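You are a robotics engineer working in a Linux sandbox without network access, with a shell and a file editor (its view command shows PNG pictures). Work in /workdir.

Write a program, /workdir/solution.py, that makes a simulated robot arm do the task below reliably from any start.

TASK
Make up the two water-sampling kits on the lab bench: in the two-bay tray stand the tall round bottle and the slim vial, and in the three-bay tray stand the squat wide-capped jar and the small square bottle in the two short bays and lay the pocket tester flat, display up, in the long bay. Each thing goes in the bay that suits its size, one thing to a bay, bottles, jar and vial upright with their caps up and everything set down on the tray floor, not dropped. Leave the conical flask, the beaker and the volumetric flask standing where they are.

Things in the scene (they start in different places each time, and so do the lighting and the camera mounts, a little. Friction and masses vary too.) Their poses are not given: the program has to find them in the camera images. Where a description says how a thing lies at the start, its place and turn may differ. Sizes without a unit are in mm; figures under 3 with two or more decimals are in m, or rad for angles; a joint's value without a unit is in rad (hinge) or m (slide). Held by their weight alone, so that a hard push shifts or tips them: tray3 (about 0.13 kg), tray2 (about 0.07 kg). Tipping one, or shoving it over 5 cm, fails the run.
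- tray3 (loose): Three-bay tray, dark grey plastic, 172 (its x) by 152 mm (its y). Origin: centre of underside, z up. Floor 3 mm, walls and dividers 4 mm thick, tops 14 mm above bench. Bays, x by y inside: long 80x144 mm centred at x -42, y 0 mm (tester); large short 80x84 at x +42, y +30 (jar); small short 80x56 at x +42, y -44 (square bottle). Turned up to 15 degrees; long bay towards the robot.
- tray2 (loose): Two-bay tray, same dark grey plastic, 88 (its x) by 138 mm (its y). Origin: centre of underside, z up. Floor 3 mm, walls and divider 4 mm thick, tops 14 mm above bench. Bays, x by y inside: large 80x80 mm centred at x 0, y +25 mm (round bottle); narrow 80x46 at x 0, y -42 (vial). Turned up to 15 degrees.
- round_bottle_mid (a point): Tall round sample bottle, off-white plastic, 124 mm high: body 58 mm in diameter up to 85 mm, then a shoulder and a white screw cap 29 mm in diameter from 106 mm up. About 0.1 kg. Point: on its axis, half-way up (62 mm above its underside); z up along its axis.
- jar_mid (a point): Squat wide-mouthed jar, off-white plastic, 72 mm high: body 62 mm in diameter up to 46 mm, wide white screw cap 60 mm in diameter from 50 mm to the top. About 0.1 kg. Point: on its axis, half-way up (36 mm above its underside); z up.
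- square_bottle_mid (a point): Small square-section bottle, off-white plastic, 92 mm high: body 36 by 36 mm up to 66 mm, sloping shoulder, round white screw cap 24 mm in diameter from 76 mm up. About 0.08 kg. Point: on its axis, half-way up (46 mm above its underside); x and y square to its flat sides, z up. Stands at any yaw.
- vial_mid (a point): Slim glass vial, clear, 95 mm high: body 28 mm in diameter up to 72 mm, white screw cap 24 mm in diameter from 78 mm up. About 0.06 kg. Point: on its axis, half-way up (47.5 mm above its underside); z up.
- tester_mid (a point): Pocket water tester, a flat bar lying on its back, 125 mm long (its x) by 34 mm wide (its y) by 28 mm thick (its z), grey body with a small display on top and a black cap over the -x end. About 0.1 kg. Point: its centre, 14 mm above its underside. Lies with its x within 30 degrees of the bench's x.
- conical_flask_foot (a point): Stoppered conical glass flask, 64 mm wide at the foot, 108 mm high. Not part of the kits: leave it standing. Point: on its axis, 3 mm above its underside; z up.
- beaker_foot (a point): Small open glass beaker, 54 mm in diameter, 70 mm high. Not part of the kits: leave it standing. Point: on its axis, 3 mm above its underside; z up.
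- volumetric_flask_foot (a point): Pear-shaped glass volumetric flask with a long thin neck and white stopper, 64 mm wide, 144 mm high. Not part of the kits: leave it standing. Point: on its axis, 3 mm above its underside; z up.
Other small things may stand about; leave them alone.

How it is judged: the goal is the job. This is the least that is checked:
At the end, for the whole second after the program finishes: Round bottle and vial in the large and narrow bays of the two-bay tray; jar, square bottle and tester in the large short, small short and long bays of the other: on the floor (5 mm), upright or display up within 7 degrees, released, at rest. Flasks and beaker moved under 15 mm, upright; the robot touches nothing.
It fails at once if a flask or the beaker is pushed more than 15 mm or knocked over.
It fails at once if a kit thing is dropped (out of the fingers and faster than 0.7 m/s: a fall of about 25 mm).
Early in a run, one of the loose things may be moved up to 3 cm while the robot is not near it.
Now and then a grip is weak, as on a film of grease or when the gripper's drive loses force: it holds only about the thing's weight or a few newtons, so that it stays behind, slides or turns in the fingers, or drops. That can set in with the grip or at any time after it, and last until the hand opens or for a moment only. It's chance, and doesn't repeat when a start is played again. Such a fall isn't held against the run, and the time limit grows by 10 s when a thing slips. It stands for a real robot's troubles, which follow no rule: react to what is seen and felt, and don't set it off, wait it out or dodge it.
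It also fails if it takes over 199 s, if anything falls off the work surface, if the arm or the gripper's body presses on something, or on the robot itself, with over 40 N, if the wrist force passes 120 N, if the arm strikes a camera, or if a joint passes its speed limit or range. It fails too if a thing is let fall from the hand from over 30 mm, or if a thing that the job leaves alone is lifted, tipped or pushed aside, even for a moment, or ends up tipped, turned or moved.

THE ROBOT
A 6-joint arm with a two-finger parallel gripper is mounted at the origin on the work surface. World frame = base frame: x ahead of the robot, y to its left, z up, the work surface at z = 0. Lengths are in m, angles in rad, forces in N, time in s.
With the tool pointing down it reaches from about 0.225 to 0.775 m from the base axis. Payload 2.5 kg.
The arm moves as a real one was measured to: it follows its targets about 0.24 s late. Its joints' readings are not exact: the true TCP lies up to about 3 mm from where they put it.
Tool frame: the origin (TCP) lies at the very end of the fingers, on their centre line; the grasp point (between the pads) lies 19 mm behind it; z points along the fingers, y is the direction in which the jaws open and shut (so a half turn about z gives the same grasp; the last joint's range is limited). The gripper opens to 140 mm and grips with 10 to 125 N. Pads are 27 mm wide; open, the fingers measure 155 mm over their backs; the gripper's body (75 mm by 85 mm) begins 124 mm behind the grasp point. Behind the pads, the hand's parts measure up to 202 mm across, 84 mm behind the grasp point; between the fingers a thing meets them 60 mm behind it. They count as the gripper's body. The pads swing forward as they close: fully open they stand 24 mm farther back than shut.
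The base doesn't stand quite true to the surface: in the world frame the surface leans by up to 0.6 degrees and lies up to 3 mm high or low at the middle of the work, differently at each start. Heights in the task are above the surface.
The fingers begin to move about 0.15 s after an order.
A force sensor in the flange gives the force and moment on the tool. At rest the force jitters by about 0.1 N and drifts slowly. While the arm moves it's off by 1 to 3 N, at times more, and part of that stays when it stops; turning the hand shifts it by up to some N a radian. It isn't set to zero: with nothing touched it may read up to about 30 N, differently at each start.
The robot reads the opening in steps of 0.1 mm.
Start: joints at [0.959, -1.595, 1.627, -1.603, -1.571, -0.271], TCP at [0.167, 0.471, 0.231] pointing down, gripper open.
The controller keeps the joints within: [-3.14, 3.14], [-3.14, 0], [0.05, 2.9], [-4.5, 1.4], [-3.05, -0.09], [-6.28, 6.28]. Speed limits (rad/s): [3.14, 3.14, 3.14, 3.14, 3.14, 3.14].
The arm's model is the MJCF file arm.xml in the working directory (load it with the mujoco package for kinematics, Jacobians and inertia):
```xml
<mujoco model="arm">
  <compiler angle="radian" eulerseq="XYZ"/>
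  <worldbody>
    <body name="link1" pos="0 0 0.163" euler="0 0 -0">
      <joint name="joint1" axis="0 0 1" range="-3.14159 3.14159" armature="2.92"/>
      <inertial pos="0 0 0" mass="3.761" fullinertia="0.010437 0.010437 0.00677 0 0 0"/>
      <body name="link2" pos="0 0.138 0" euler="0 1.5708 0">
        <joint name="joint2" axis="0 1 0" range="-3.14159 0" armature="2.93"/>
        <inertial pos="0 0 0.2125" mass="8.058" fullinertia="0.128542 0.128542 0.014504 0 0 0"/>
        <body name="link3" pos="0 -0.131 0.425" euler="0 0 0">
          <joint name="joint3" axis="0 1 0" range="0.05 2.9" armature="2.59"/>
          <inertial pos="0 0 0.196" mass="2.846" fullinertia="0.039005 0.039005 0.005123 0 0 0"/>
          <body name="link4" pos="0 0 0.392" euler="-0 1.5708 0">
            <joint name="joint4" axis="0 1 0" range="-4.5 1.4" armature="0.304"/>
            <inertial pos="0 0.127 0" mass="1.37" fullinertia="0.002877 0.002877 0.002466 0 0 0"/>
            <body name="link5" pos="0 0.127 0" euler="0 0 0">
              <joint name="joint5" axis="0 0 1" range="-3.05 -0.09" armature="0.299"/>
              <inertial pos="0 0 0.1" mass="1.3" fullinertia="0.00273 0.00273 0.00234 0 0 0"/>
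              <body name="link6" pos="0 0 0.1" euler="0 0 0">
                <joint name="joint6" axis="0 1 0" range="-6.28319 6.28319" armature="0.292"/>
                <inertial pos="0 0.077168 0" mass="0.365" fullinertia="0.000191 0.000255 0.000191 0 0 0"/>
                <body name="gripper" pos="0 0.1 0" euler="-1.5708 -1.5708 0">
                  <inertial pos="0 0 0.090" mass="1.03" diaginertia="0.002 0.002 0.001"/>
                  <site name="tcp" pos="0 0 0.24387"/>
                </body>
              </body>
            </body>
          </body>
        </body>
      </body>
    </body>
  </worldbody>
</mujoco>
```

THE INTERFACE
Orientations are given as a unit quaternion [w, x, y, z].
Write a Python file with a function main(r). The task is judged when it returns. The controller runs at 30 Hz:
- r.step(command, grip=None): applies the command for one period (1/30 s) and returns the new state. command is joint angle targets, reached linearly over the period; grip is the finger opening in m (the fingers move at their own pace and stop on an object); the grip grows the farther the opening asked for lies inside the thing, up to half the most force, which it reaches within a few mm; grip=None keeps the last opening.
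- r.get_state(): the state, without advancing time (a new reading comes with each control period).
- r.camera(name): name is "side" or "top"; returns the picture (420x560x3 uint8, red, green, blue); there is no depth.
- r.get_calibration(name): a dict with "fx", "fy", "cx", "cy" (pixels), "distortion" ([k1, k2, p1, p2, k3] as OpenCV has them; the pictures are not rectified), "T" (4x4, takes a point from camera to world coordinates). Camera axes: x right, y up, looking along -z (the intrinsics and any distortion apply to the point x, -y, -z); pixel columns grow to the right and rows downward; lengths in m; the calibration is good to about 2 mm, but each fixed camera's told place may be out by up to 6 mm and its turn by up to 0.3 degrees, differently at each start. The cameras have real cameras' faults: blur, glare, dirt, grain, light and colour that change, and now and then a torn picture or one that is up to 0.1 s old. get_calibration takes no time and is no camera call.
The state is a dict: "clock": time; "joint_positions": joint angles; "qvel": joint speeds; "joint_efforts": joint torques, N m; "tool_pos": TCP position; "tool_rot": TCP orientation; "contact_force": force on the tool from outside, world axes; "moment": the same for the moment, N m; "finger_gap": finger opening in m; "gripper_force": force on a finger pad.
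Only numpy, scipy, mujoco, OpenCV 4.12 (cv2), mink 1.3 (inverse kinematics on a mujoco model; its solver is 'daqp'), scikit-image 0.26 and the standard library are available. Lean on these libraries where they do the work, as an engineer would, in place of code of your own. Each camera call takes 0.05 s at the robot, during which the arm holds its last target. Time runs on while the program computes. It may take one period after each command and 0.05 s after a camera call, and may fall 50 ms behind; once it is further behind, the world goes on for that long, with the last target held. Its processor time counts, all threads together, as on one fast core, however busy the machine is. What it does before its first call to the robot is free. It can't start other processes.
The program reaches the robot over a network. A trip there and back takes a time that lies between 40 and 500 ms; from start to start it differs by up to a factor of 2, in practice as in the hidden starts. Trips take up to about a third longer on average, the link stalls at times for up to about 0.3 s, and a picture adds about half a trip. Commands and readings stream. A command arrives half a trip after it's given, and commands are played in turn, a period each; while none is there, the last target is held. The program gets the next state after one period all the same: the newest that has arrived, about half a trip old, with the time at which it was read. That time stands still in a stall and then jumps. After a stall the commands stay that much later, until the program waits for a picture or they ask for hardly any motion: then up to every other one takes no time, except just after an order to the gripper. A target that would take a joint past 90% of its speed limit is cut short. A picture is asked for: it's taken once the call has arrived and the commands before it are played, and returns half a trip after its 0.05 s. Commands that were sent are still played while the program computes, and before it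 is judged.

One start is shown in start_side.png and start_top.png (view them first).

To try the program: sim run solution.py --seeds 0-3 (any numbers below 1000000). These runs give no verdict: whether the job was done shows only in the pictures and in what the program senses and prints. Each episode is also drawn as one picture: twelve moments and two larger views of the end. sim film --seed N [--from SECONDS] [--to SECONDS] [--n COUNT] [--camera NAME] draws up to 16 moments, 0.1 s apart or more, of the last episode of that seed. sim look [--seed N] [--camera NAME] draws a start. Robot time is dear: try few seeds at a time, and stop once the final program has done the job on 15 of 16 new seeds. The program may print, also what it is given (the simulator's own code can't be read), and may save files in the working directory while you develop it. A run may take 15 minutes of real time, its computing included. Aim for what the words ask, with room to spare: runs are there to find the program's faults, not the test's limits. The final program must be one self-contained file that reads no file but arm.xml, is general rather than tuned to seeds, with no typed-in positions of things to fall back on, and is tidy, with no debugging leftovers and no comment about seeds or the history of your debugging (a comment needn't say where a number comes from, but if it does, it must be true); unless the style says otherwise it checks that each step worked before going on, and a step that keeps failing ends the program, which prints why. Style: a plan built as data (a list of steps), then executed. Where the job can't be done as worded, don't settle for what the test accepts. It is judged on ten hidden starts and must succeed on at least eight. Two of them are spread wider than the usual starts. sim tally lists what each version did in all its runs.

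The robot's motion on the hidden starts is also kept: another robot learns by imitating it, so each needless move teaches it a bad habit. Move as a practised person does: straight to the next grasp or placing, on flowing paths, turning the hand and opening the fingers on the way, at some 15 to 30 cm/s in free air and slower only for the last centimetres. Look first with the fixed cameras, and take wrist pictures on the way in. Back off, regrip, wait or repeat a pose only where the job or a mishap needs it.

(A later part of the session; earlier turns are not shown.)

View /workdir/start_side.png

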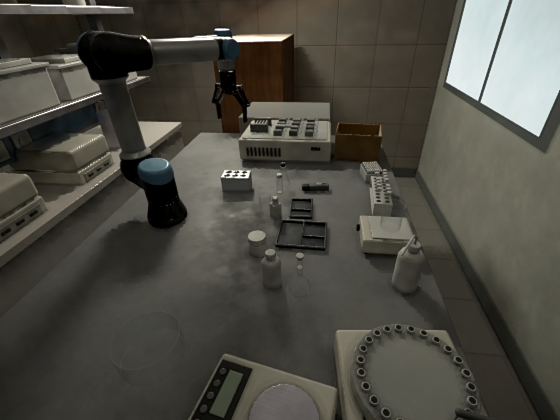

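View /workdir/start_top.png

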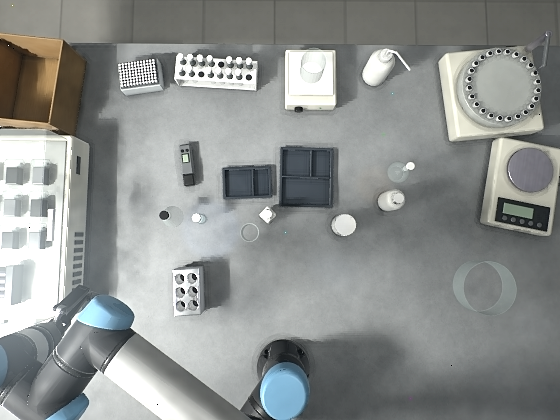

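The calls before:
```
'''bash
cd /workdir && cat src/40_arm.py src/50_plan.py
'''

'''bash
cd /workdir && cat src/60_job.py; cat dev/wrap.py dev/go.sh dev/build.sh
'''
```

```text
# ---------------------------------------------------------------- the arm and its hand

SPEED, LIFT_SPEED, CREEP = 0.27, 0.22, 0.01  # m/s
TURN_SPEED = 1.5  # rad/s
RAMP = 0.45    # s taken to get up to speed
LEAD = 0.11    # s of velocity added to the targets, against the arm's sluggishness
DOWN = turn('x', np.pi)
HALF_TURN = frame(yaw=np.pi)

# The hand in the tool frame: its body, and the finger on the +y side with its pad's face at y = 0.
PALM = (box((-38, 38), (-43, 43), (-244, -143)), box((-20, 20), (-68, 68), (-175, -125)))
FINGER = (box((-13.5, 13.5), (0, 8), (-66, 0)),
          np.vstack([box((-14, 14), (0, 12), (-45, -66)), box((-19, 19), (2, 31), (-74, -125))]))
BALL = lathe((0, -55), (39, -39), (55, 0), (39, 39), (0, 55), n=8)


def setback(gap):
    """How far behind the TCP the finger tips stand: they swing on links 100 mm long."""
    return 0.1 * (1 - np.sqrt(1 - (gap / 0.2 - 0.049) ** 2))


def finger_poses(hand, gap):
    offset = frame((0, gap / 2, -setback(gap)))
    return hand @ offset, hand @ HALF_TURN @ offset


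def attitude(hand):
    """The hand's turn about the vertical and its tilt about the jaw line, which stays level."""
    return Rotation.from_matrix((hand @ DOWN)[:3, :3]).as_euler('ZYX')[:2]


def attitude_change(a, b):
    return (attitude(b) - attitude(a) + np.pi) % (2 * np.pi) - np.pi


def ease(t, start, duration):
    """Progress from 0 to 1 at an even speed, with smooth ramps at both ends."""
    ramp = min(RAMP, duration / 2)

    def travelled(x):
        x = np.maximum(x, 0)
        inside = np.minimum(x, ramp)
        return x - inside / 2 - ramp / (2 * np.pi) * np.sin(np.pi * inside / ramp)

    t = np.clip(t - start, 0, duration)
    return (travelled(t) - travelled(t - duration + ramp)) / (duration - ramp)


def time_for(distance, speed):
    cruise = abs(distance) / speed
    return cruise + RAMP if cruise > RAMP else max(2 * np.sqrt(cruise * RAMP), DT)


def arc(start, goal, gaps, height, rise, fall):
    """Up to a height, across and down, blended; straight for the first `rise` and last `fall`."""
    up, down = height - start[2, 3], height - goal[2, 3]
    shift, spin = (goal - start)[:3, 3] * (1, 1, 0), attitude_change(start, goal)
    t_up, t_down = time_for(up, LIFT_SPEED), 1.25 * time_for(down, LIFT_SPEED)
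    t_across = max(time_for(np.linalg.norm(shift), SPEED), time_for(np.linalg.norm(spin), TURN_SPEED))
    share = np.linspace(0, 1, 50)
    across_at = np.interp(rise, up * ease(share * t_up, 0, t_up), share * t_up) if up > MM else 0
    landing = np.interp(fall, down * ease(share * t_down, 0, t_down), share * t_down) if down > MM else 0
    down_at = max(across_at + t_across + landing - t_down, t_up - RAMP / 2 if up > MM else 0)
    t = np.arange(DT, max(down_at + t_down, across_at + t_across, t_up) + DT, DT)
    across = ease(t, across_at, t_across)
    poses = np.tile(start, (len(t), 1, 1))
    poses[:, :3, :3] = Rotation.from_euler('ZY', attitude(start) + across[:, None] * spin).as_matrix() @ DOWN[:3, :3]
    poses[:, :3, 3] += across[:, None] * shift
    poses[:, 2, 3] += up * ease(t, 0, t_up) - down * ease(t, down_at, t_down)
    return poses, gaps[0] + (gaps[1] - gaps[0]) * np.clip(2 * across - 0.2, 0, 1)


def with_creep(poses, depth):
    """The path, running on without a stop into a slow descent of the given depth."""
    count = round(depth / (CREEP * DT))
    poses = np.concatenate([poses, np.tile(poses[-1], (max(count - 6, 0, count - len(poses)), 1, 1))])
    poses[-count:, 2, 3] -= CREEP * DT * np.arange(1, count + 1)
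    return poses


class Arm:
    def __init__(self):
        self.model = mujoco.MjModel.from_xml_path('arm.xml')
        self.configuration = mink.Configuration(self.model)
        self.task = mink.FrameTask('tcp', 'site', position_cost=1.0, orientation_cost=0.5)
        self.limits = [mink.ConfigurationLimit(self.model)]

    def connect(self, robot):
        self.robot = robot
        self.state = robot.get_state()
        self.target = np.array(self.state['joint_positions'])
        self.gap = self.state['finger_gap']

    def tool_pose(self, joints):
        self.configuration.update(joints)
        return self.configuration.get_transform_frame_to_world('tcp', 'site').as_matrix()

    @property
    def pose(self):
        """Where the hand has been told to be."""
        return self.tool_pose(self.target)

    def wrist_cap(self):
        self.configuration.update(self.state['joint_positions'])
        data = self.configuration.data
        pose = frame(data.body('link6').xpos)
        pose[:3, :3] = data.body('link5').xmat.reshape(3, 3)
        return pose @ turn('x', np.pi / 2)

    def limbs(self):
        """Point clouds whose convex hulls cover the arm and the hand."""
        hand = self.tool_pose(self.state['joint_positions'])
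        data = self.configuration.data
        upper_arm = data.body('link2')
        elbow = upper_arm.xpos + 0.425 * upper_arm.xmat[2::3]
        chain = [data.body('link1').xpos, upper_arm.xpos, elbow,
                 *(data.body(name).xpos for name in ('link3', 'link4', 'link5', 'link6', 'gripper'))]
        return ([np.vstack([a + BALL, b + BALL]) for a, b in itertools.pairwise(chain)]
                + [apply(hand, points) for points in PALM]
                + [apply(pose, points) for pose in finger_poses(hand, self.state['finger_gap']) for points in FINGER])

    def solve(self, poses):
        """Joint angles along a path that starts at the present target."""
        self.configuration.update(self.target)
        path = []
        for pose in poses:
            self.task.set_target(mink.SE3.from_matrix(pose))
            for _ in range(12):
                velocity = mink.solve_ik(self.configuration, [self.task], 1.0, 'daqp', 1e-8, limits=self.limits)
                self.configuration.integrate_inplace(velocity, 1.0)
                if np.abs(velocity).max() < 0.01:
                    break
            if np.abs(self.task.compute_error(self.configuration)).max() > MM:
                raise Mishap(f'the arm cannot reach {pose[:3, 3].round(3)}')
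            path.append(self.configuration.q.copy())
        return np.array(path)

    def can_take(self, goal):
        """Whether the arm gets to a tilted pose with its wrist well clear of its base and of the bench."""
        start = self.pose
        poses, _ = arc(start, goal, (0, 0), max(start[2, 3], goal[2, 3]), 0, 0)
        try:
            joints = self.solve([*poses[::8], goal])[-1]
        except Mishap:
            return False
        wrist = np.array([self.configuration.data.body(name).xpos for name in ('link4', 'link5', 'link6')])
        return 0.5 < joints[2] < 2.45 and wrist[:, 2].min() > 0.19 and np.linalg.norm(wrist[:, :2], axis=1).min() > 0.24

    def nearest(self, *goals):
        """The goal that takes the smallest turn of the hand that joint 6 allows."""
        def effort(goal):
            spin = attitude_change(self.pose, goal)[0]
            return abs(spin) + 10 * (abs(self.target[5] - spin) > 4)
        return min(goals, key=effort)

    def step(self, joints=None, gap=None, lead=0.0):
        if joints is not None:
            self.target = joints
        order = None if gap is None or abs(gap - self.gap) < 1e-5 else float(gap)
        self.gap = self.gap if order is None else order
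        self.state = self.robot.step(self.target + lead, grip=order)

    def wait(self, seconds):
        for _ in range(round(seconds / DT)):
            self.step()

    def move(self, poses, gaps=None, stop=lambda: False):
        """Follows a path, a pose per period. Tells whether `stop` cut it short."""
        path = self.solve(poses)
        speeds = np.diff(np.vstack([self.target, path]), axis=0) / DT
        if np.abs(speeds).max() > 2.6:
            raise Mishap('the path would turn a joint too fast')
        speeds[-1] = 0
        for k, joints in enumerate(path):
            self.step(joints, None if gaps is None else gaps[k], LEAD * speeds[k])
            if stop():
                self.step()
                return True
        return False


class Space:
    """Distances from the hand, and from what it holds, to the things on the bench."""
    FAR = 0.035

    def __init__(self):
        self.names = list(SHAPES)
        bodies = [[part.points for part in SHAPES[name].parts if part.opaque or np.ptp(part.points[:, 2]) > MM]
                  for name in self.names] + [PALM, FINGER, FINGER]
        spec = mujoco.MjSpec()
        for index, clouds in enumerate(bodies):
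            body = spec.worldbody.add_body()
            body.add_freejoint()
            for k, points in enumerate(clouds):
                spec.add_mesh(name=f'{index}.{k}', uservert=points.ravel())
                body.add_geom(type=mujoco.mjtGeom.mjGEOM_MESH, meshname=f'{index}.{k}', margin=self.FAR)
        self.model = spec.compile()
        self.data = mujoco.MjData(self.model)
        self.owner = self.model.geom_bodyid - 1

    def put(self, index, pose):
        self.data.qpos[7 * index:7 * index + 3] = pose[:3, 3]
        mujoco.mju_mat2Quat(self.data.qpos[7 * index + 3:7 * index + 7], pose[:3, :3].ravel())

    def distances(self, layout, hands, gaps, load=None):
        """Yields, per hand pose, the distance to each thing. A load is (name, its pose in the hand)."""
        count = len(self.names)
        moving = [count, count + 1, count + 2] + ([self.names.index(load[0])] if load else [])
        standing = [self.names.index(name) for name in layout if not load or name != load[0]]
        for index in standing:
            self.put(index, layout[self.names[index]])
        is_moving = np.isin(np.arange(count + 3), moving)
        self.model.geom_contype[:] = is_moving[self.owner]
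        self.model.geom_conaffinity[:] = np.isin(self.owner, standing)
        for hand, gap in zip(hands, gaps):
            poses = [hand, *finger_poses(hand, gap)] + ([hand @ load[1]] if load else [])
            for index, pose in zip(moving, poses):
                self.put(index, pose)
            mujoco.mj_kinematics(self.model, self.data)
            mujoco.mj_collision(self.model, self.data)
            a, b = self.owner[self.data.contact.geom].T
            row = np.full(count, self.FAR)
            np.minimum.at(row, np.where(is_moving[a], b, a), self.data.contact.dist)
            yield row

    def route(self, layout, start, goal, gaps, floor, load=None):
        """The lowest, roundest arc that keeps its distance. The TCP crosses no lower than `floor`."""
        layout = {name: pose for name, pose in layout.items() if name not in TRAYS}
        lowest = max(start[2, 3], goal[2, 3], floor)
        heights = lowest + np.arange(0, 0.17, 0.02)
        shafts = [frame(UP * h) @ end for end in (start, goal) for h in np.arange(0, 0.12, 0.02)]
        ends = np.min([*self.distances(layout, shafts, np.repeat(gaps, len(shafts) // 2), load)], axis=0)
        needed = np.minimum(0.85 * ends, ends - 3 * MM)

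        def clear(height, rise, fall):
            poses, openings = arc(start, goal, gaps, height, rise, fall)
            if fall < 1:
                poses, openings = poses[::-1], openings[::-1]
            return all((row >= needed).all() for row in self.distances(layout, poses[::2], openings[::2], load))

        height = next((h for h in heights if clear(h, 1, 1)), None)
        if height is None:
            raise Mishap('there is no clear way for the hand')
        straights = np.arange(0.025, 0.2, 0.02)
        # A load goes straight up until the fingers are above it, in case it stays behind.
        least = apply(start @ load[1], SHAPES[load[0]].points)[:, 2].max() - start[2, 3] - 0.01 if load else 0
        rise = next((s for s in np.maximum(straights, least) if clear(height, s, 1)), 1)
        fall = next((s for s in straights if clear(height, rise, s)), 1)
        return arc(start, goal, gaps, height, rise, fall)


# ---------------------------------------------------------------- planning

@dataclass(frozen=True)
class Grip:
    """A way to hold a thing, in mm: the width between the pads and where the tips are on it."""
    width: float
    height: float
    room: float = 28    # how much wider the fingers stand on the way in
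    along: float = 0
    tilt: float = 0     # rad between the fingers and the thing's z axis
    cost: float = 0

    @property
    def opening(self):
        return (self.width + self.room) * MM

    @property
    def parting(self):
        return (self.width + 16) * MM

    @property
    def hand(self):
        """The hand's pose in the thing's frame."""
        tips = frame((self.along * MM, 0, self.height * MM))
        return tips @ turn('y', -self.tilt) @ DOWN @ frame(UP * setback(self.width * MM))


GRIPS = {
    'tester': (Grip(34, 11), Grip(34, 11, 18, cost=0.3),
               Grip(34, 11, 20, along=16, cost=0.5), Grip(34, 11, 20, along=-16, cost=0.5)),
    'jar': (Grip(62, 30), Grip(62, 36, 18, cost=0.3), Grip(60, 54, 20, cost=0.6)),
    'square bottle': (Grip(36, 38), Grip(36, 50, 20, cost=0.3)),
    'round bottle': (Grip(58, 60), Grip(29, 108, cost=0.6)),
    'vial': (Grip(28, 44), Grip(28, 56, 20, cost=0.3), Grip(24, 80, 24, cost=0.6)),
}
FALLEN_GRIP_HEIGHT = {'jar': 32, 'square bottle': 44, 'round bottle': 60, 'vial': 52}

# The turns about its own axis at which a thing can be gripped, and at which it can go in its bay.
ANY_TURN = np.radians(np.arange(0, 180, 15))
TURNS = {'tester': ((0.0,), (np.pi / 2,)), 'square bottle': ((0.0, np.pi / 2),) * 2}


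def fallen_grip(name, tilt):
    """A grip on a thing that lies on its side, with the pads' lowest corner clear of the bench."""
    width = GRIPS[name][0].width
    beyond_axis = min(width / 2 - 5 - 13.5 * np.cos(tilt), 10)
    return Grip(width, FALLEN_GRIP_HEIGHT[name], along=beyond_axis, tilt=tilt)


@dataclass(frozen=True)
class Transfer:
    """One thing taken to its bay or, if `stopover` is given, to that place on the bench."""
    name: str
    grip: Grip
    pick_turn: float
    place_turn: float
    stopover: Thing = None

    def pick(self, bench):
        return bench.pose(bench.things[self.name]) @ frame(yaw=self.pick_turn) @ self.grip.hand

    def place(self, bench):
        base = bench.pose(self.stopover) if self.stopover else bay_pose(bench, self.name)
        return base @ frame(yaw=self.place_turn) @ self.grip.hand


@dataclass(frozen=True)
class Step:
    action: str
    transfer: Transfer = None

    def __str__(self):
        return self.action.replace('_', ' ') + (f' ({self.transfer.name})' if self.transfer else '')


def bay_pose(bench, name):
    """The middle of the floor of the thing's bay."""
    tray_name, (x, y, _, _) = BAYS[name]
    pose = bench.pose(bench.things[tray_name]) @ frame((x * MM, y * MM, 0))
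    pose[2, 3] = bench.level(pose[:2, 3]) + FLOOR
    return pose


def in_bay(bench, name):
    thing, (_, _, length, width) = bench.things[name], BAYS[name][1]
    pose = np.linalg.inv(bay_pose(bench, name)) @ bench.pose(thing)
    extent = np.abs(apply(pose, thing.shape.points)[:, :2]).max(0)
    return thing.upright and (extent < np.array([length, width]) * MM / 2 + 2 * MM).all()


def turning(a, b):
    """The angle between the jaw lines of every pose in a and every pose in b."""
    return np.arccos(np.minimum(np.abs(np.array(a)[:, :3, 1] @ np.array(b)[:, :3, 1].T), 1))


def squeeze(distances):
    """The cost of coming close to things."""
    return (np.maximum(0.02 - np.min(distances, axis=-1), 0) / 0.01) ** 2


def without(layout, *names):
    return {name: pose for name, pose in layout.items() if name not in names}


def choose_transfers(bench, space, hand, names, not_first):
    """The order and the grips that leave the fingers most room for the least travel and turning."""
    before = bench.layout()
    after = before | {name: bay_pose(bench, name) @ frame(yaw=np.pi / 2 * (name == 'tester')) for name in names}
    options = {name: [] for name in names}
    for name in names:
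        pick_turns, place_turns = TURNS.get(name, (ANY_TURN, ANY_TURN))
        for grip in GRIPS[name]:
            picks = [Transfer(name, grip, angle, 0).pick(bench) for angle in pick_turns]
            places = [Transfer(name, grip, 0, angle).place(bench) for angle in place_turns]
            now, later = (np.array([*space.distances(without(layout, name), picks, [grip.opening] * len(picks)),
                                    *space.distances(without(layout, name, BAYS[name][0]), places,
                                                     [grip.parting] * len(places))])
                          for layout in (before, after))
            options[name].append((grip, pick_turns, place_turns, picks, places, now, later))

    def best_transfer(name, done, hand):
        choices = []
        for grip, pick_turns, place_turns, picks, places, now, later in options[name]:
            tight = squeeze(np.where([other in done for other in space.names], later, now))
            cost = (grip.cost + 0.25 * (turning([hand], picks).T + turning(picks, places))
                    + tight[:len(picks), None] + tight[len(picks):])
            i, j = np.unravel_index(cost.argmin(), cost.shape)
            travel = np.linalg.norm(picks[i][:2, 3] - hand[:2, 3])
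            choices.append((cost[i, j] + 2 * travel, places[j], Transfer(name, grip, pick_turns[i], place_turns[j])))
        return min(choices, key=lambda choice: choice[0])

    # For each set of things done and each last thing: the cost so far, the hand's pose, the transfers.
    best = {frozenset(): {None: (0.0, hand, [])}}
    for size in range(len(names)):
        for done in [done for done in best if len(done) == size]:
            for (spent, pose, transfers), name in itertools.product(best[done].values(), names):
                if name not in done:
                    cost, place, transfer = best_transfer(name, done, pose)
                    cost += 3 * (name in not_first and not done)
                    endings = best.setdefault(done | {name}, {})
                    if name not in endings or spent + cost < endings[name][0]:
                        endings[name] = (spent + cost, place, transfers + [transfer])
    return min(best[frozenset(names)].values(), key=lambda ending: ending[0])[2]


def choose_righting(bench, space, arm, name):
    """Transfers that stand a fallen thing in its bay: gripped leaning one way, set down leaning the
    other. If it lies so that the hand cannot lean over it, it is first laid down afresh."""
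    thing, others = bench.things[name], without(bench.layout(), name)

    def tightness(pose, gap, layout, load=None):
        palm = apply(pose, UP * -0.2)
        if palm[0] > max(pose[0, 3], 0.66) + MM or abs(palm[1]) > max(abs(pose[1, 3]), 0.5) + MM:
            return np.inf
        return squeeze(next(space.distances(layout, [pose], [gap], load)))

    def workable(options, pose_of):
        return next((option for cost, option in sorted(options, key=lambda pair: pair[0])
                     if cost < 3 and arm.can_take(pose_of(option))), None)

    endings = []
    for tilt in np.radians((45, 55, 35)):
        grip = fallen_grip(name, tilt)
        transfers = [Transfer(name, grip, 0, angle)
                     for angle in np.radians(np.arange(0, 360, 90 if name in TURNS else 30))]
        layout = without(others, BAYS[name][0])
        ending = workable([(tightness(t.place(bench), grip.parting, layout)
                            + 0.1 * abs(attitude_change(t.pick(bench), t.place(bench))[0]), t) for t in transfers],
                          lambda t: t.place(bench))
        if ending and workable([(tightness(ending.pick(bench), grip.opening, others), ending)],
                               lambda t: t.pick(bench)):
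            return [ending]
        endings += [ending] * bool(ending)

    flat, options = fallen_grip(name, np.pi / 2), []
    for ending, shift, yaw in itertools.product(endings[:1], grid(0.16, 0.08).reshape(-1, 3), FALLEN_YAWS[::3]):
        stopover = Thing(name, thing.xy + shift[:2], yaw, lying(name))
        pose = bench.pose(stopover)
        if 0.35 < stopover.xy[0] < 0.6 and abs(stopover.xy[1]) < 0.4:
            cost = (tightness(pose @ flat.hand, flat.parting, others, (name, np.linalg.inv(flat.hand)))
                    + tightness(pose @ ending.grip.hand, ending.grip.opening, others)
                    + 2 * np.linalg.norm(shift) + 0.1 * (1 - np.cos(yaw - thing.yaw)))
            options.append((cost, stopover))
    stopover = workable(options, lambda place: bench.pose(place) @ endings[0].grip.hand)
    return [Transfer(name, flat, 0, 0, stopover), endings[0]] if stopover else []


def build_plan(transfers):
    steps = [Step(action, transfer) for transfer in transfers
             for action in ('reach', 'grasp', 'carry', 'release')]
    return steps + [Step('withdraw'), Step('inspect')]
```

```text
# ---------------------------------------------------------------- execution

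PINCH = 2 * MM          # ordered inside the thing: a light grip, which gives way when the thing lands
GRIP_STIFFNESS = 27 / MM  # N per m between the opening ordered and the one read, in a sound grip
TOUCH, FIRM = 5.0, 12.0  # N
RIM = (6 * MM, 16 * MM)  # heights above the floor at which a touch may be the top of a wall
UNSETTLED = 10.0        # s from the start during which a thing may yet be moved
ATTEMPTS = 4


class Replan(Exception):
    """The bench is no longer as the plan took it to be."""


class Job:
    def __init__(self, robot):
        self.arm, self.space = Arm(), Space()
        self.robot = robot
        self.arm.connect(robot)
        self.bench = Bench([Camera(name, index, robot.get_calibration(name))
                            for index, name in enumerate(('top', 'side'))])
        self.status = {}     # what the last look said of each thing
        self.sure = set()    # things seen where they will stay
        self.lost = set()    # things whose place is not known
        self.load = None     # the thing in the hand, and its pose there
        self.changed = False  # whether anything has moved since the plan was made
        self.first_grip = self.weakest = 0.0

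    # ---- seeing

    def photograph(self, count=1):
        pictures = [[self.robot.camera(camera.name) for camera in self.bench.cameras] for _ in range(count)]
        self.arm.state = self.robot.get_state()
        covers = self.arm.limbs()
        if self.load:
            covers.append(apply(self.arm.pose @ self.load[1], SHAPES[self.load[0]].points))
        return [View(camera, shots, covers) for camera, shots in zip(self.bench.cameras, zip(*pictures))]

    def survey(self):
        self.bench.survey(self.photograph(3))
        return [name for name in (*TRAYS, *BAYS) if name not in self.bench.things]

    def look(self, count=1):
        """Brings the cameras' poses and the places of all things up to date."""
        views, state = self.photograph(count), self.arm.state
        if np.abs(state['qvel']).max() < 0.02:
            self.bench.sight_wrist(views, self.arm.wrist_cap())
        things = without(self.bench.things, *self.lost, self.load and self.load[0])
        self.status = {name: self.bench.follow(views, thing) for name, thing in things.items()}
        self.bench.adjust()
        for name, status in self.status.items():
            if status in ('there', 'moved') and state['clock'] > UNSETTLED:
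                self.sure.add(name)
            if status == 'moved':
                self.changed = True
                print(f'the {name} has moved')
        return views

    # ---- moving

    def route(self, goal, gap):
        """A path over the things, and over any glassware whose place is in doubt."""
        things, start = self.bench.things, self.arm.pose
        doubtful = [SHAPES[name].height for name in GLASSWARE if name not in things or things[name].score < 0.38]
        floor = max([50 * MM] + doubtful) + 20 * MM
        if self.load:
            floor -= min((apply(end @ self.load[1], SHAPES[self.load[0]].points)[:, 2] - end[2, 3]).min()
                         for end in (start, goal))
        if np.linalg.norm(goal[:2, 3] - start[:2, 3]) < 10 * MM and np.abs(attitude_change(start, goal)).max() < 0.1:
            floor = 0
        layout = without(self.bench.layout(), *self.lost)
        return self.space.route(layout, start, goal, (self.arm.gap, gap), floor, self.load)

    def go(self, goal, gap):
        self.arm.move(*self.route(goal, gap))

    def direct(self, goal):
        """A path to a pose that is almost straight above or below the hand."""
        start = self.arm.pose
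        return arc(start, goal, (0, 0), max(start[2, 3], goal[2, 3]), 0, 0.02)[0]

    def pick_pose(self, transfer):
        pose = transfer.pick(self.bench)
        return self.arm.nearest(pose, pose @ HALF_TURN)

    def set_fingers(self, gap):
        for part_way in np.linspace(self.arm.gap, gap, 7)[1:]:
            self.arm.step(gap=part_way)

    def await_fingers(self):
        """Waits for a reading taken after the fingers have obeyed their last order."""
        until = self.arm.state['clock'] + 0.45
        while self.arm.state['clock'] < until:
            self.arm.step()

    def bear(self, poses, goal=None, force=TOUCH):
        """Moves the load while watching the grip. Over the goal it stops at a touch, and returns
        how far above the goal that was, with the force and moment read before it."""
        arm, states = self.arm, []

        def wrench(some):
            return np.median([np.r_[s['contact_force'], s['moment']] for s in some], axis=0)

        def touched():
            states.append(arm.state)
            self.weakest = min(self.weakest, arm.state['gripper_force'])
            if len(states) > 1 and all(s['gripper_force'] < 0.7 and s['finger_gap'] < arm.gap + 0.3 * MM
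                                       for s in states[-2:]):
                arm.step()
                raise Mishap(f'the {self.load[0]} slipped out of the fingers')
            return (goal is not None and len(states) > 8
                    and np.linalg.norm(arm.state['tool_pos'][:2] - goal[:2, 3]) < 4 * MM
                    and arm.state['contact_force'][2] - wrench(states[-24:-3])[2] > force)

        if arm.move(poses, stop=touched):
            return arm.state['tool_pos'][2] - goal[2, 3], wrench(states[-24:-3])
        return None, None

    def off_the_rim(self, unloaded):
        """A step away from where the load is borne, as the wrist's force and moment tell it."""
        self.arm.wait(0.25)
        state = self.arm.state
        (fx, fy, fz), (mx, my, _) = state['contact_force'] - unloaded[:3], state['moment'] - unloaded[3:]
        sensor = self.arm.wrist_cap()[:3, 3]
        lever = sensor[2] - self.bench.level(state['tool_pos'][:2]) - 14 * MM
        contact = sensor[:2] + np.array([lever * -fx - my, mx - lever * fy]) / max(fz, 1)
        away = (self.arm.pose @ self.load[1])[:2, 3] - contact
        return frame(np.append(6 * MM * away / np.linalg.norm(away), 0))

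    # ---- the steps

    def reach(self, transfer):
        """Brings the open hand round the thing, with a look on the way if its place is in doubt."""
        arm, name, thing = self.arm, transfer.name, self.bench.things[transfer.name]
        goal = self.pick_pose(transfer)
        if name in self.sure:
            return self.go(goal, transfer.grip.opening)
        goal[2, 3] = max(apply(self.bench.pose(thing), thing.shape.points)[:, 2].max() + 0.025, 0.07)
        self.go(goal, transfer.grip.opening)
        arm.wait(0.15)
        self.look()
        if self.status[name] in ('gone', 'hidden'):
            self.lost.add(name)
            raise Mishap(f'the {name} cannot be seen where it was')
        self.sure.add(name)
        if any(status == 'moved' and np.linalg.norm(self.bench.things[other].xy - goal[:2, 3]) < 0.2
               for other, status in self.status.items()):
            raise Replan
        arm.move(self.direct(self.pick_pose(transfer)))

    def grasp(self, transfer):
        """Closes the fingers, looking round meanwhile, and grips afresh if the hold feels wrong."""
        arm, name, width = self.arm, transfer.name, transfer.grip.width * MM
        self.load = name, np.linalg.inv(arm.pose) @ self.bench.pose(self.bench.things[name])
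        self.sure.discard(name)
        self.set_fingers(width - PINCH)
        self.look()
        for _ in range(3):
            force, excess = arm.state['gripper_force'], arm.state['finger_gap'] - width
            weak = force < np.clip(GRIP_STIFFNESS * (excess + PINCH) * 0.65, 8, 30)
            if not weak and excess < 3 * MM:
                self.first_grip = self.weakest = force
                return
            if force < 0.5 and excess < 0.3 * MM - PINCH:
                raise Mishap(f'the fingers closed on nothing where the {name} should be')
            print(f'the grip on the {name} is {"weak" if weak else "askew"}: gripping afresh')
            for gap in (max(transfer.grip.parting, arm.state['finger_gap'] + 6 * MM), width - PINCH):
                self.set_fingers(gap)
                self.await_fingers()
        self.bench.things[name].yaw += np.pi / 6 * (name == 'square bottle' and excess > 3 * MM)
        raise Mishap(f'the fingers get no proper hold on the {name}')

    def carry(self, transfer):
        """Takes the thing to its place and lowers it until it is felt to stand."""
        arm, bench, name = self.arm, self.bench, transfer.name
        picked, source = transfer.pick(bench), bench.things[name]
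        offset = frame(UP * (arm.pose[2, 3] - picked[2, 3]))
        flip = HALF_TURN if picked[:3, 1] @ arm.pose[:3, 1] < 0 else frame()

        def target():
            turns = transfer.place_turn + np.array([0, np.pi] if source.upright else [0])
            return arm.nearest(*(offset @ replace(transfer, place_turn=t).place(bench) @ flip for t in turns))

        if not transfer.stopover and BAYS[name][0] not in self.sure:
            self.bear(self.route(frame(UP * 0.04) @ target(), arm.gap)[0])
            arm.wait(0.15)
            self.look()
        goal = target()
        approach, _ = self.route(frame(UP * 6 * MM) @ goal, arm.gap)
        rise, unloaded = self.bear(with_creep(approach, 14 * MM), goal)
        steady = self.weakest > 0.8 * self.first_grip
        if rise is not None and rise < RIM[0] and steady and source.upright:
            a, b = source.xy, goal[:2, 3]
            bench.level_changes.append((a, b, bench.level(b) - bench.level(a) + rise))
        elif rise is not None and RIM[0] < rise < RIM[1] and steady and not transfer.stopover:
            print(f'the {name} has met the rim of its bay: moving it over')
            goal = self.off_the_rim(unloaded) @ goal
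            approach, _ = arc(arm.pose, frame(UP * rise) @ goal, (0, 0), goal[2, 3] + rise + 5 * MM, 1, 1)
            rise, _ = self.bear(with_creep(approach, rise + 6 * MM), goal)
        if rise is not None and rise > RIM[0]:
            self.settle(goal, unloaded)
        standing = arm.pose @ self.load[1]
        bench.things[name] = transfer.stopover or Thing(
            name, (goal @ self.load[1])[:2, 3], np.arctan2(standing[1, 0], standing[0, 0]), floor=FLOOR)

    def settle(self, goal, unloaded):
        """Goes on down with a thing that has slid or turned in the fingers, until it bears firmly."""
        def firm():
            return self.arm.state['contact_force'][2] - unloaded[2] > FIRM

        self.arm.wait(0.25)
        depth = self.arm.pose[2, 3] - goal[2, 3]
        if depth > MM and not firm():
            self.arm.move(with_creep(self.arm.pose[None], depth), stop=firm)

    def release(self, transfer):
        self.set_fingers(transfer.grip.parting)
        if any(name not in self.sure and not in_bay(self.bench, name) for name in BAYS):
            self.look()
        for _ in range(30):
            if self.arm.state['finger_gap'] > (transfer.grip.width + 3) * MM:
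                break
            self.arm.step()
        else:
            raise Mishap('the fingers do not open')
        self.load = None
        if self.changed or transfer.stopover:
            raise Replan

    def withdraw(self, _):
        """Lifts the hand clear of everything."""
        goal = self.arm.pose
        goal[2, 3] = max(goal[2, 3], 0.16)
        self.arm.move(self.direct(goal))

    def inspect(self, _):
        self.arm.wait(0.15)
        self.look()
        self.lost |= {name for name in BAYS if self.status.get(name) == 'gone' and name not in self.sure}
        wrong = [name for name in BAYS if name in self.lost or not in_bay(self.bench, name)]
        if wrong:
            raise Mishap('not in its bay: ' + ', '.join(wrong))

    def make_way(self, _):
        """Draws the hand back towards the base, out of the cameras' way."""
        pose = self.arm.pose
        bearing = np.arctan2(pose[1, 3], pose[0, 3])
        self.go(frame((0.3 * np.cos(bearing), 0.3 * np.sin(bearing), 0.2), attitude(pose)[0]) @ DOWN, self.arm.gap)

    def search(self, _):
        self.arm.wait(0.15)
        for name in sorted(self.lost):
            if self.bench.relocate(self.look(2), name):
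                self.lost.remove(name)
                self.sure |= {name} if self.arm.state['clock'] > UNSETTLED else set()
                print(f'found the {name}, {"standing" if self.bench.things[name].upright else "lying"}')
        raise Replan

    # ---- running the plan

    def plan(self):
        """The steps still to do: fallen things first, as they may roll."""
        bench, self.changed = self.bench, False
        waiting = [name for name in BAYS if name not in self.lost and not in_bay(bench, name)]
        standing = [name for name in waiting if bench.things[name].upright]
        rightings = (choose_righting(bench, self.space, self.arm, name) for name in waiting if name not in standing)
        transfers = next(filter(None, rightings), [])
        hand = transfers[-1].place(bench) if transfers else self.arm.pose
        unseen = [name for name in standing if name not in self.sure and not bench.plain_from_side(name)]
        return build_plan(transfers + choose_transfers(bench, self.space, hand, standing, unseen))

    def recover(self):
        """Lets go of what is left in the hand, sees how things stand, and returns the next steps."""
        self.sure &= set(TRAYS)
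        if self.load:
            name, self.load = self.load[0], None
            left_behind = np.linalg.norm(self.arm.state['tool_pos'][:2] - self.bench.things[name].xy) < 0.05
            self.bench.things[name].sightings = []
            self.set_fingers(self.arm.state['finger_gap'] + 20 * MM)
            self.look(2)
            if not (left_behind and self.status[name] in ('there', 'moved')):
                self.lost.add(name)
        return [Step('make_way'), Step('search')] if self.lost else self.plan()

    def run(self):
        if (missing := self.survey()) and (missing := self.survey()):
            return print('giving up: cannot find the ' + ', '.join(missing))
        plan, failures = self.plan(), Counter()
        while plan:
            step = plan.pop(0)
            try:
                getattr(self, step.action)(step.transfer)
            except Replan:
                plan = self.plan()
            except Mishap as mishap:
                failures[str(step)] += 1
                print(f'{step}: {mishap}')
                if failures[str(step)] == ATTEMPTS:
                    return print(f'giving up: {step} has failed {ATTEMPTS} times')
                plan = self.recover()
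        print('both kits are made up')


def main(r):
    Job(r).run()

# ======== development logging ========
import pickle as _pk, time as _time, traceback as _tb, os as _os
class _Rec:
    def __init__(s,r): s.r=r; s.log=[]; s.shots=[]; s.cal={}
    def step(s,q,grip=None):
        st=s.r.step(q,grip=grip); s.log.append((np.array(q),grip,st)); return st
    def get_state(s): return s.r.get_state()
    def camera(s,n):
        im=s.r.camera(n); s.shots.append((n,im,s.r.get_state())); return im
    def get_calibration(s,n): s.cal[n]=s.r.get_calibration(n); return s.cal[n]
def main(r):
    rec=_Rec(r); job=Job(rec); ev=[]
    key=int(abs(rec.cal['top']['T'][0][3])*1e9%1e6); print('KEY',key)
    def save(): _pk.dump(dict(log=rec.log,shots=rec.shots,cal=rec.cal,ev=ev),open('/workdir/data/run_%d.pkl'%key,'wb'))
    def wrap(n):
        f=getattr(job,n)
        def g(*a,**k):
            t0=r.get_state()['clock']; i0=len(rec.log); nl=len(job.bench.level_changes); old={m:t.xy.copy() for m,t in job.bench.things.items()}
            try:
                out=f(*a,**k)
                if n=='plan': print('   plan',[(s.transfer.name,GRIPS[s.transfer.name].index(s.transfer.grip) if s.transfer.grip in GRIPS[s.transfer.name] else 'L') for s in out if s.action=='reach'])
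                return out
            finally:
                b=job.bench; st=r.get_state()
                ev.append((n,t0,st['clock'],i0,len(rec.log),len(rec.shots),str(a[0].name) if a and hasattr(a[0],'name') else '',{m:b.pose(t) for m,t in b.things.items()},[c.error.copy() for c in b.cameras],b.surface.copy(),dict(job.status)))
                if n=='look':
                    odd={m:(v,np.round((b.things[m].xy-old[m])*1e3).tolist()) if v=='moved' else v for m,v in job.status.items() if v in('moved','gone')}
                    if odd: print('   look %.1f'%t0,odd)
                if n=='carry':
                    F=np.array([l[2]['contact_force'] for l in rec.log[i0:]]); G=[l[2]['gripper_force'] for l in rec.log[i0:]]
                    if len(F): print('   carry %-13s %.1f-%.1f grip %.0f..%.0f gap %.1f rise %s'%(a[0].name,t0,st['clock'],min(G),max(G),st['finger_gap']*1e3, '%.1f'%(1e3*(b.level_changes[-1][2]-b.level(b.level_changes[-1][1])+b.level(b.level_changes[-1][0]))) if len(b.level_changes)>nl else '-'))
        setattr(job,n,g)
    for n in('survey','look','plan','reach','grasp','carry','release','withdraw','inspect','recover','search','make_way'): wrap(n)
    if _os.path.exists('/workdir/dev/drop.txt'):
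        spec=eval(open('/workdir/dev/drop.txt').read()); dname,dfrac=spec[key%len(spec)]; ob=job.bear; done=[]; print('   will drop',dname,dfrac)
        def bear(poses,*a,**k):
            if job.load[0]!=dname or done: return ob(poses,*a,**k)
            done.append(1); n0=len(rec.log); os_=rec.step; n=int(dfrac*len(poses))
            def st(q,grip=None):
                i=len(rec.log)-n0
                return os_(q,job.arm.gap+.012 if i==n else job.arm.gap if i==n+9 else grip)
            rec.step=st
            try: return ob(poses,*a,**k)
            finally: rec.step=os_
        job.bear=bear
    try: job.run()
    except Exception: print(_tb.format_exc())
    finally: save()
cd /workdir; bash dev/build.sh; sim run dev/logged.py --seeds $1 > /tmp/o.txt; python - <<'P'
import re,os
t=open('/tmp/o.txt').read()
for blk in re.split(r'(?m)^(?=seed \d+:)',t):
    m=re.match(r'seed (\d+):.*?KEY (\d+)',blk,re.S)
    if m and os.path.exists(f'data/run_{m[2]}.pkl'): os.rename(f'data/run_{m[2]}.pkl',f'data/r{m[1]}.pkl')
print(re.sub(r' *KEY \d+\n|  printed:\n|\(forces smoothed.*?\)','',t))
P
cd /workdir; cat src/*.py > solution.py; cat solution.py dev/wrap.py > dev/logged.py
```

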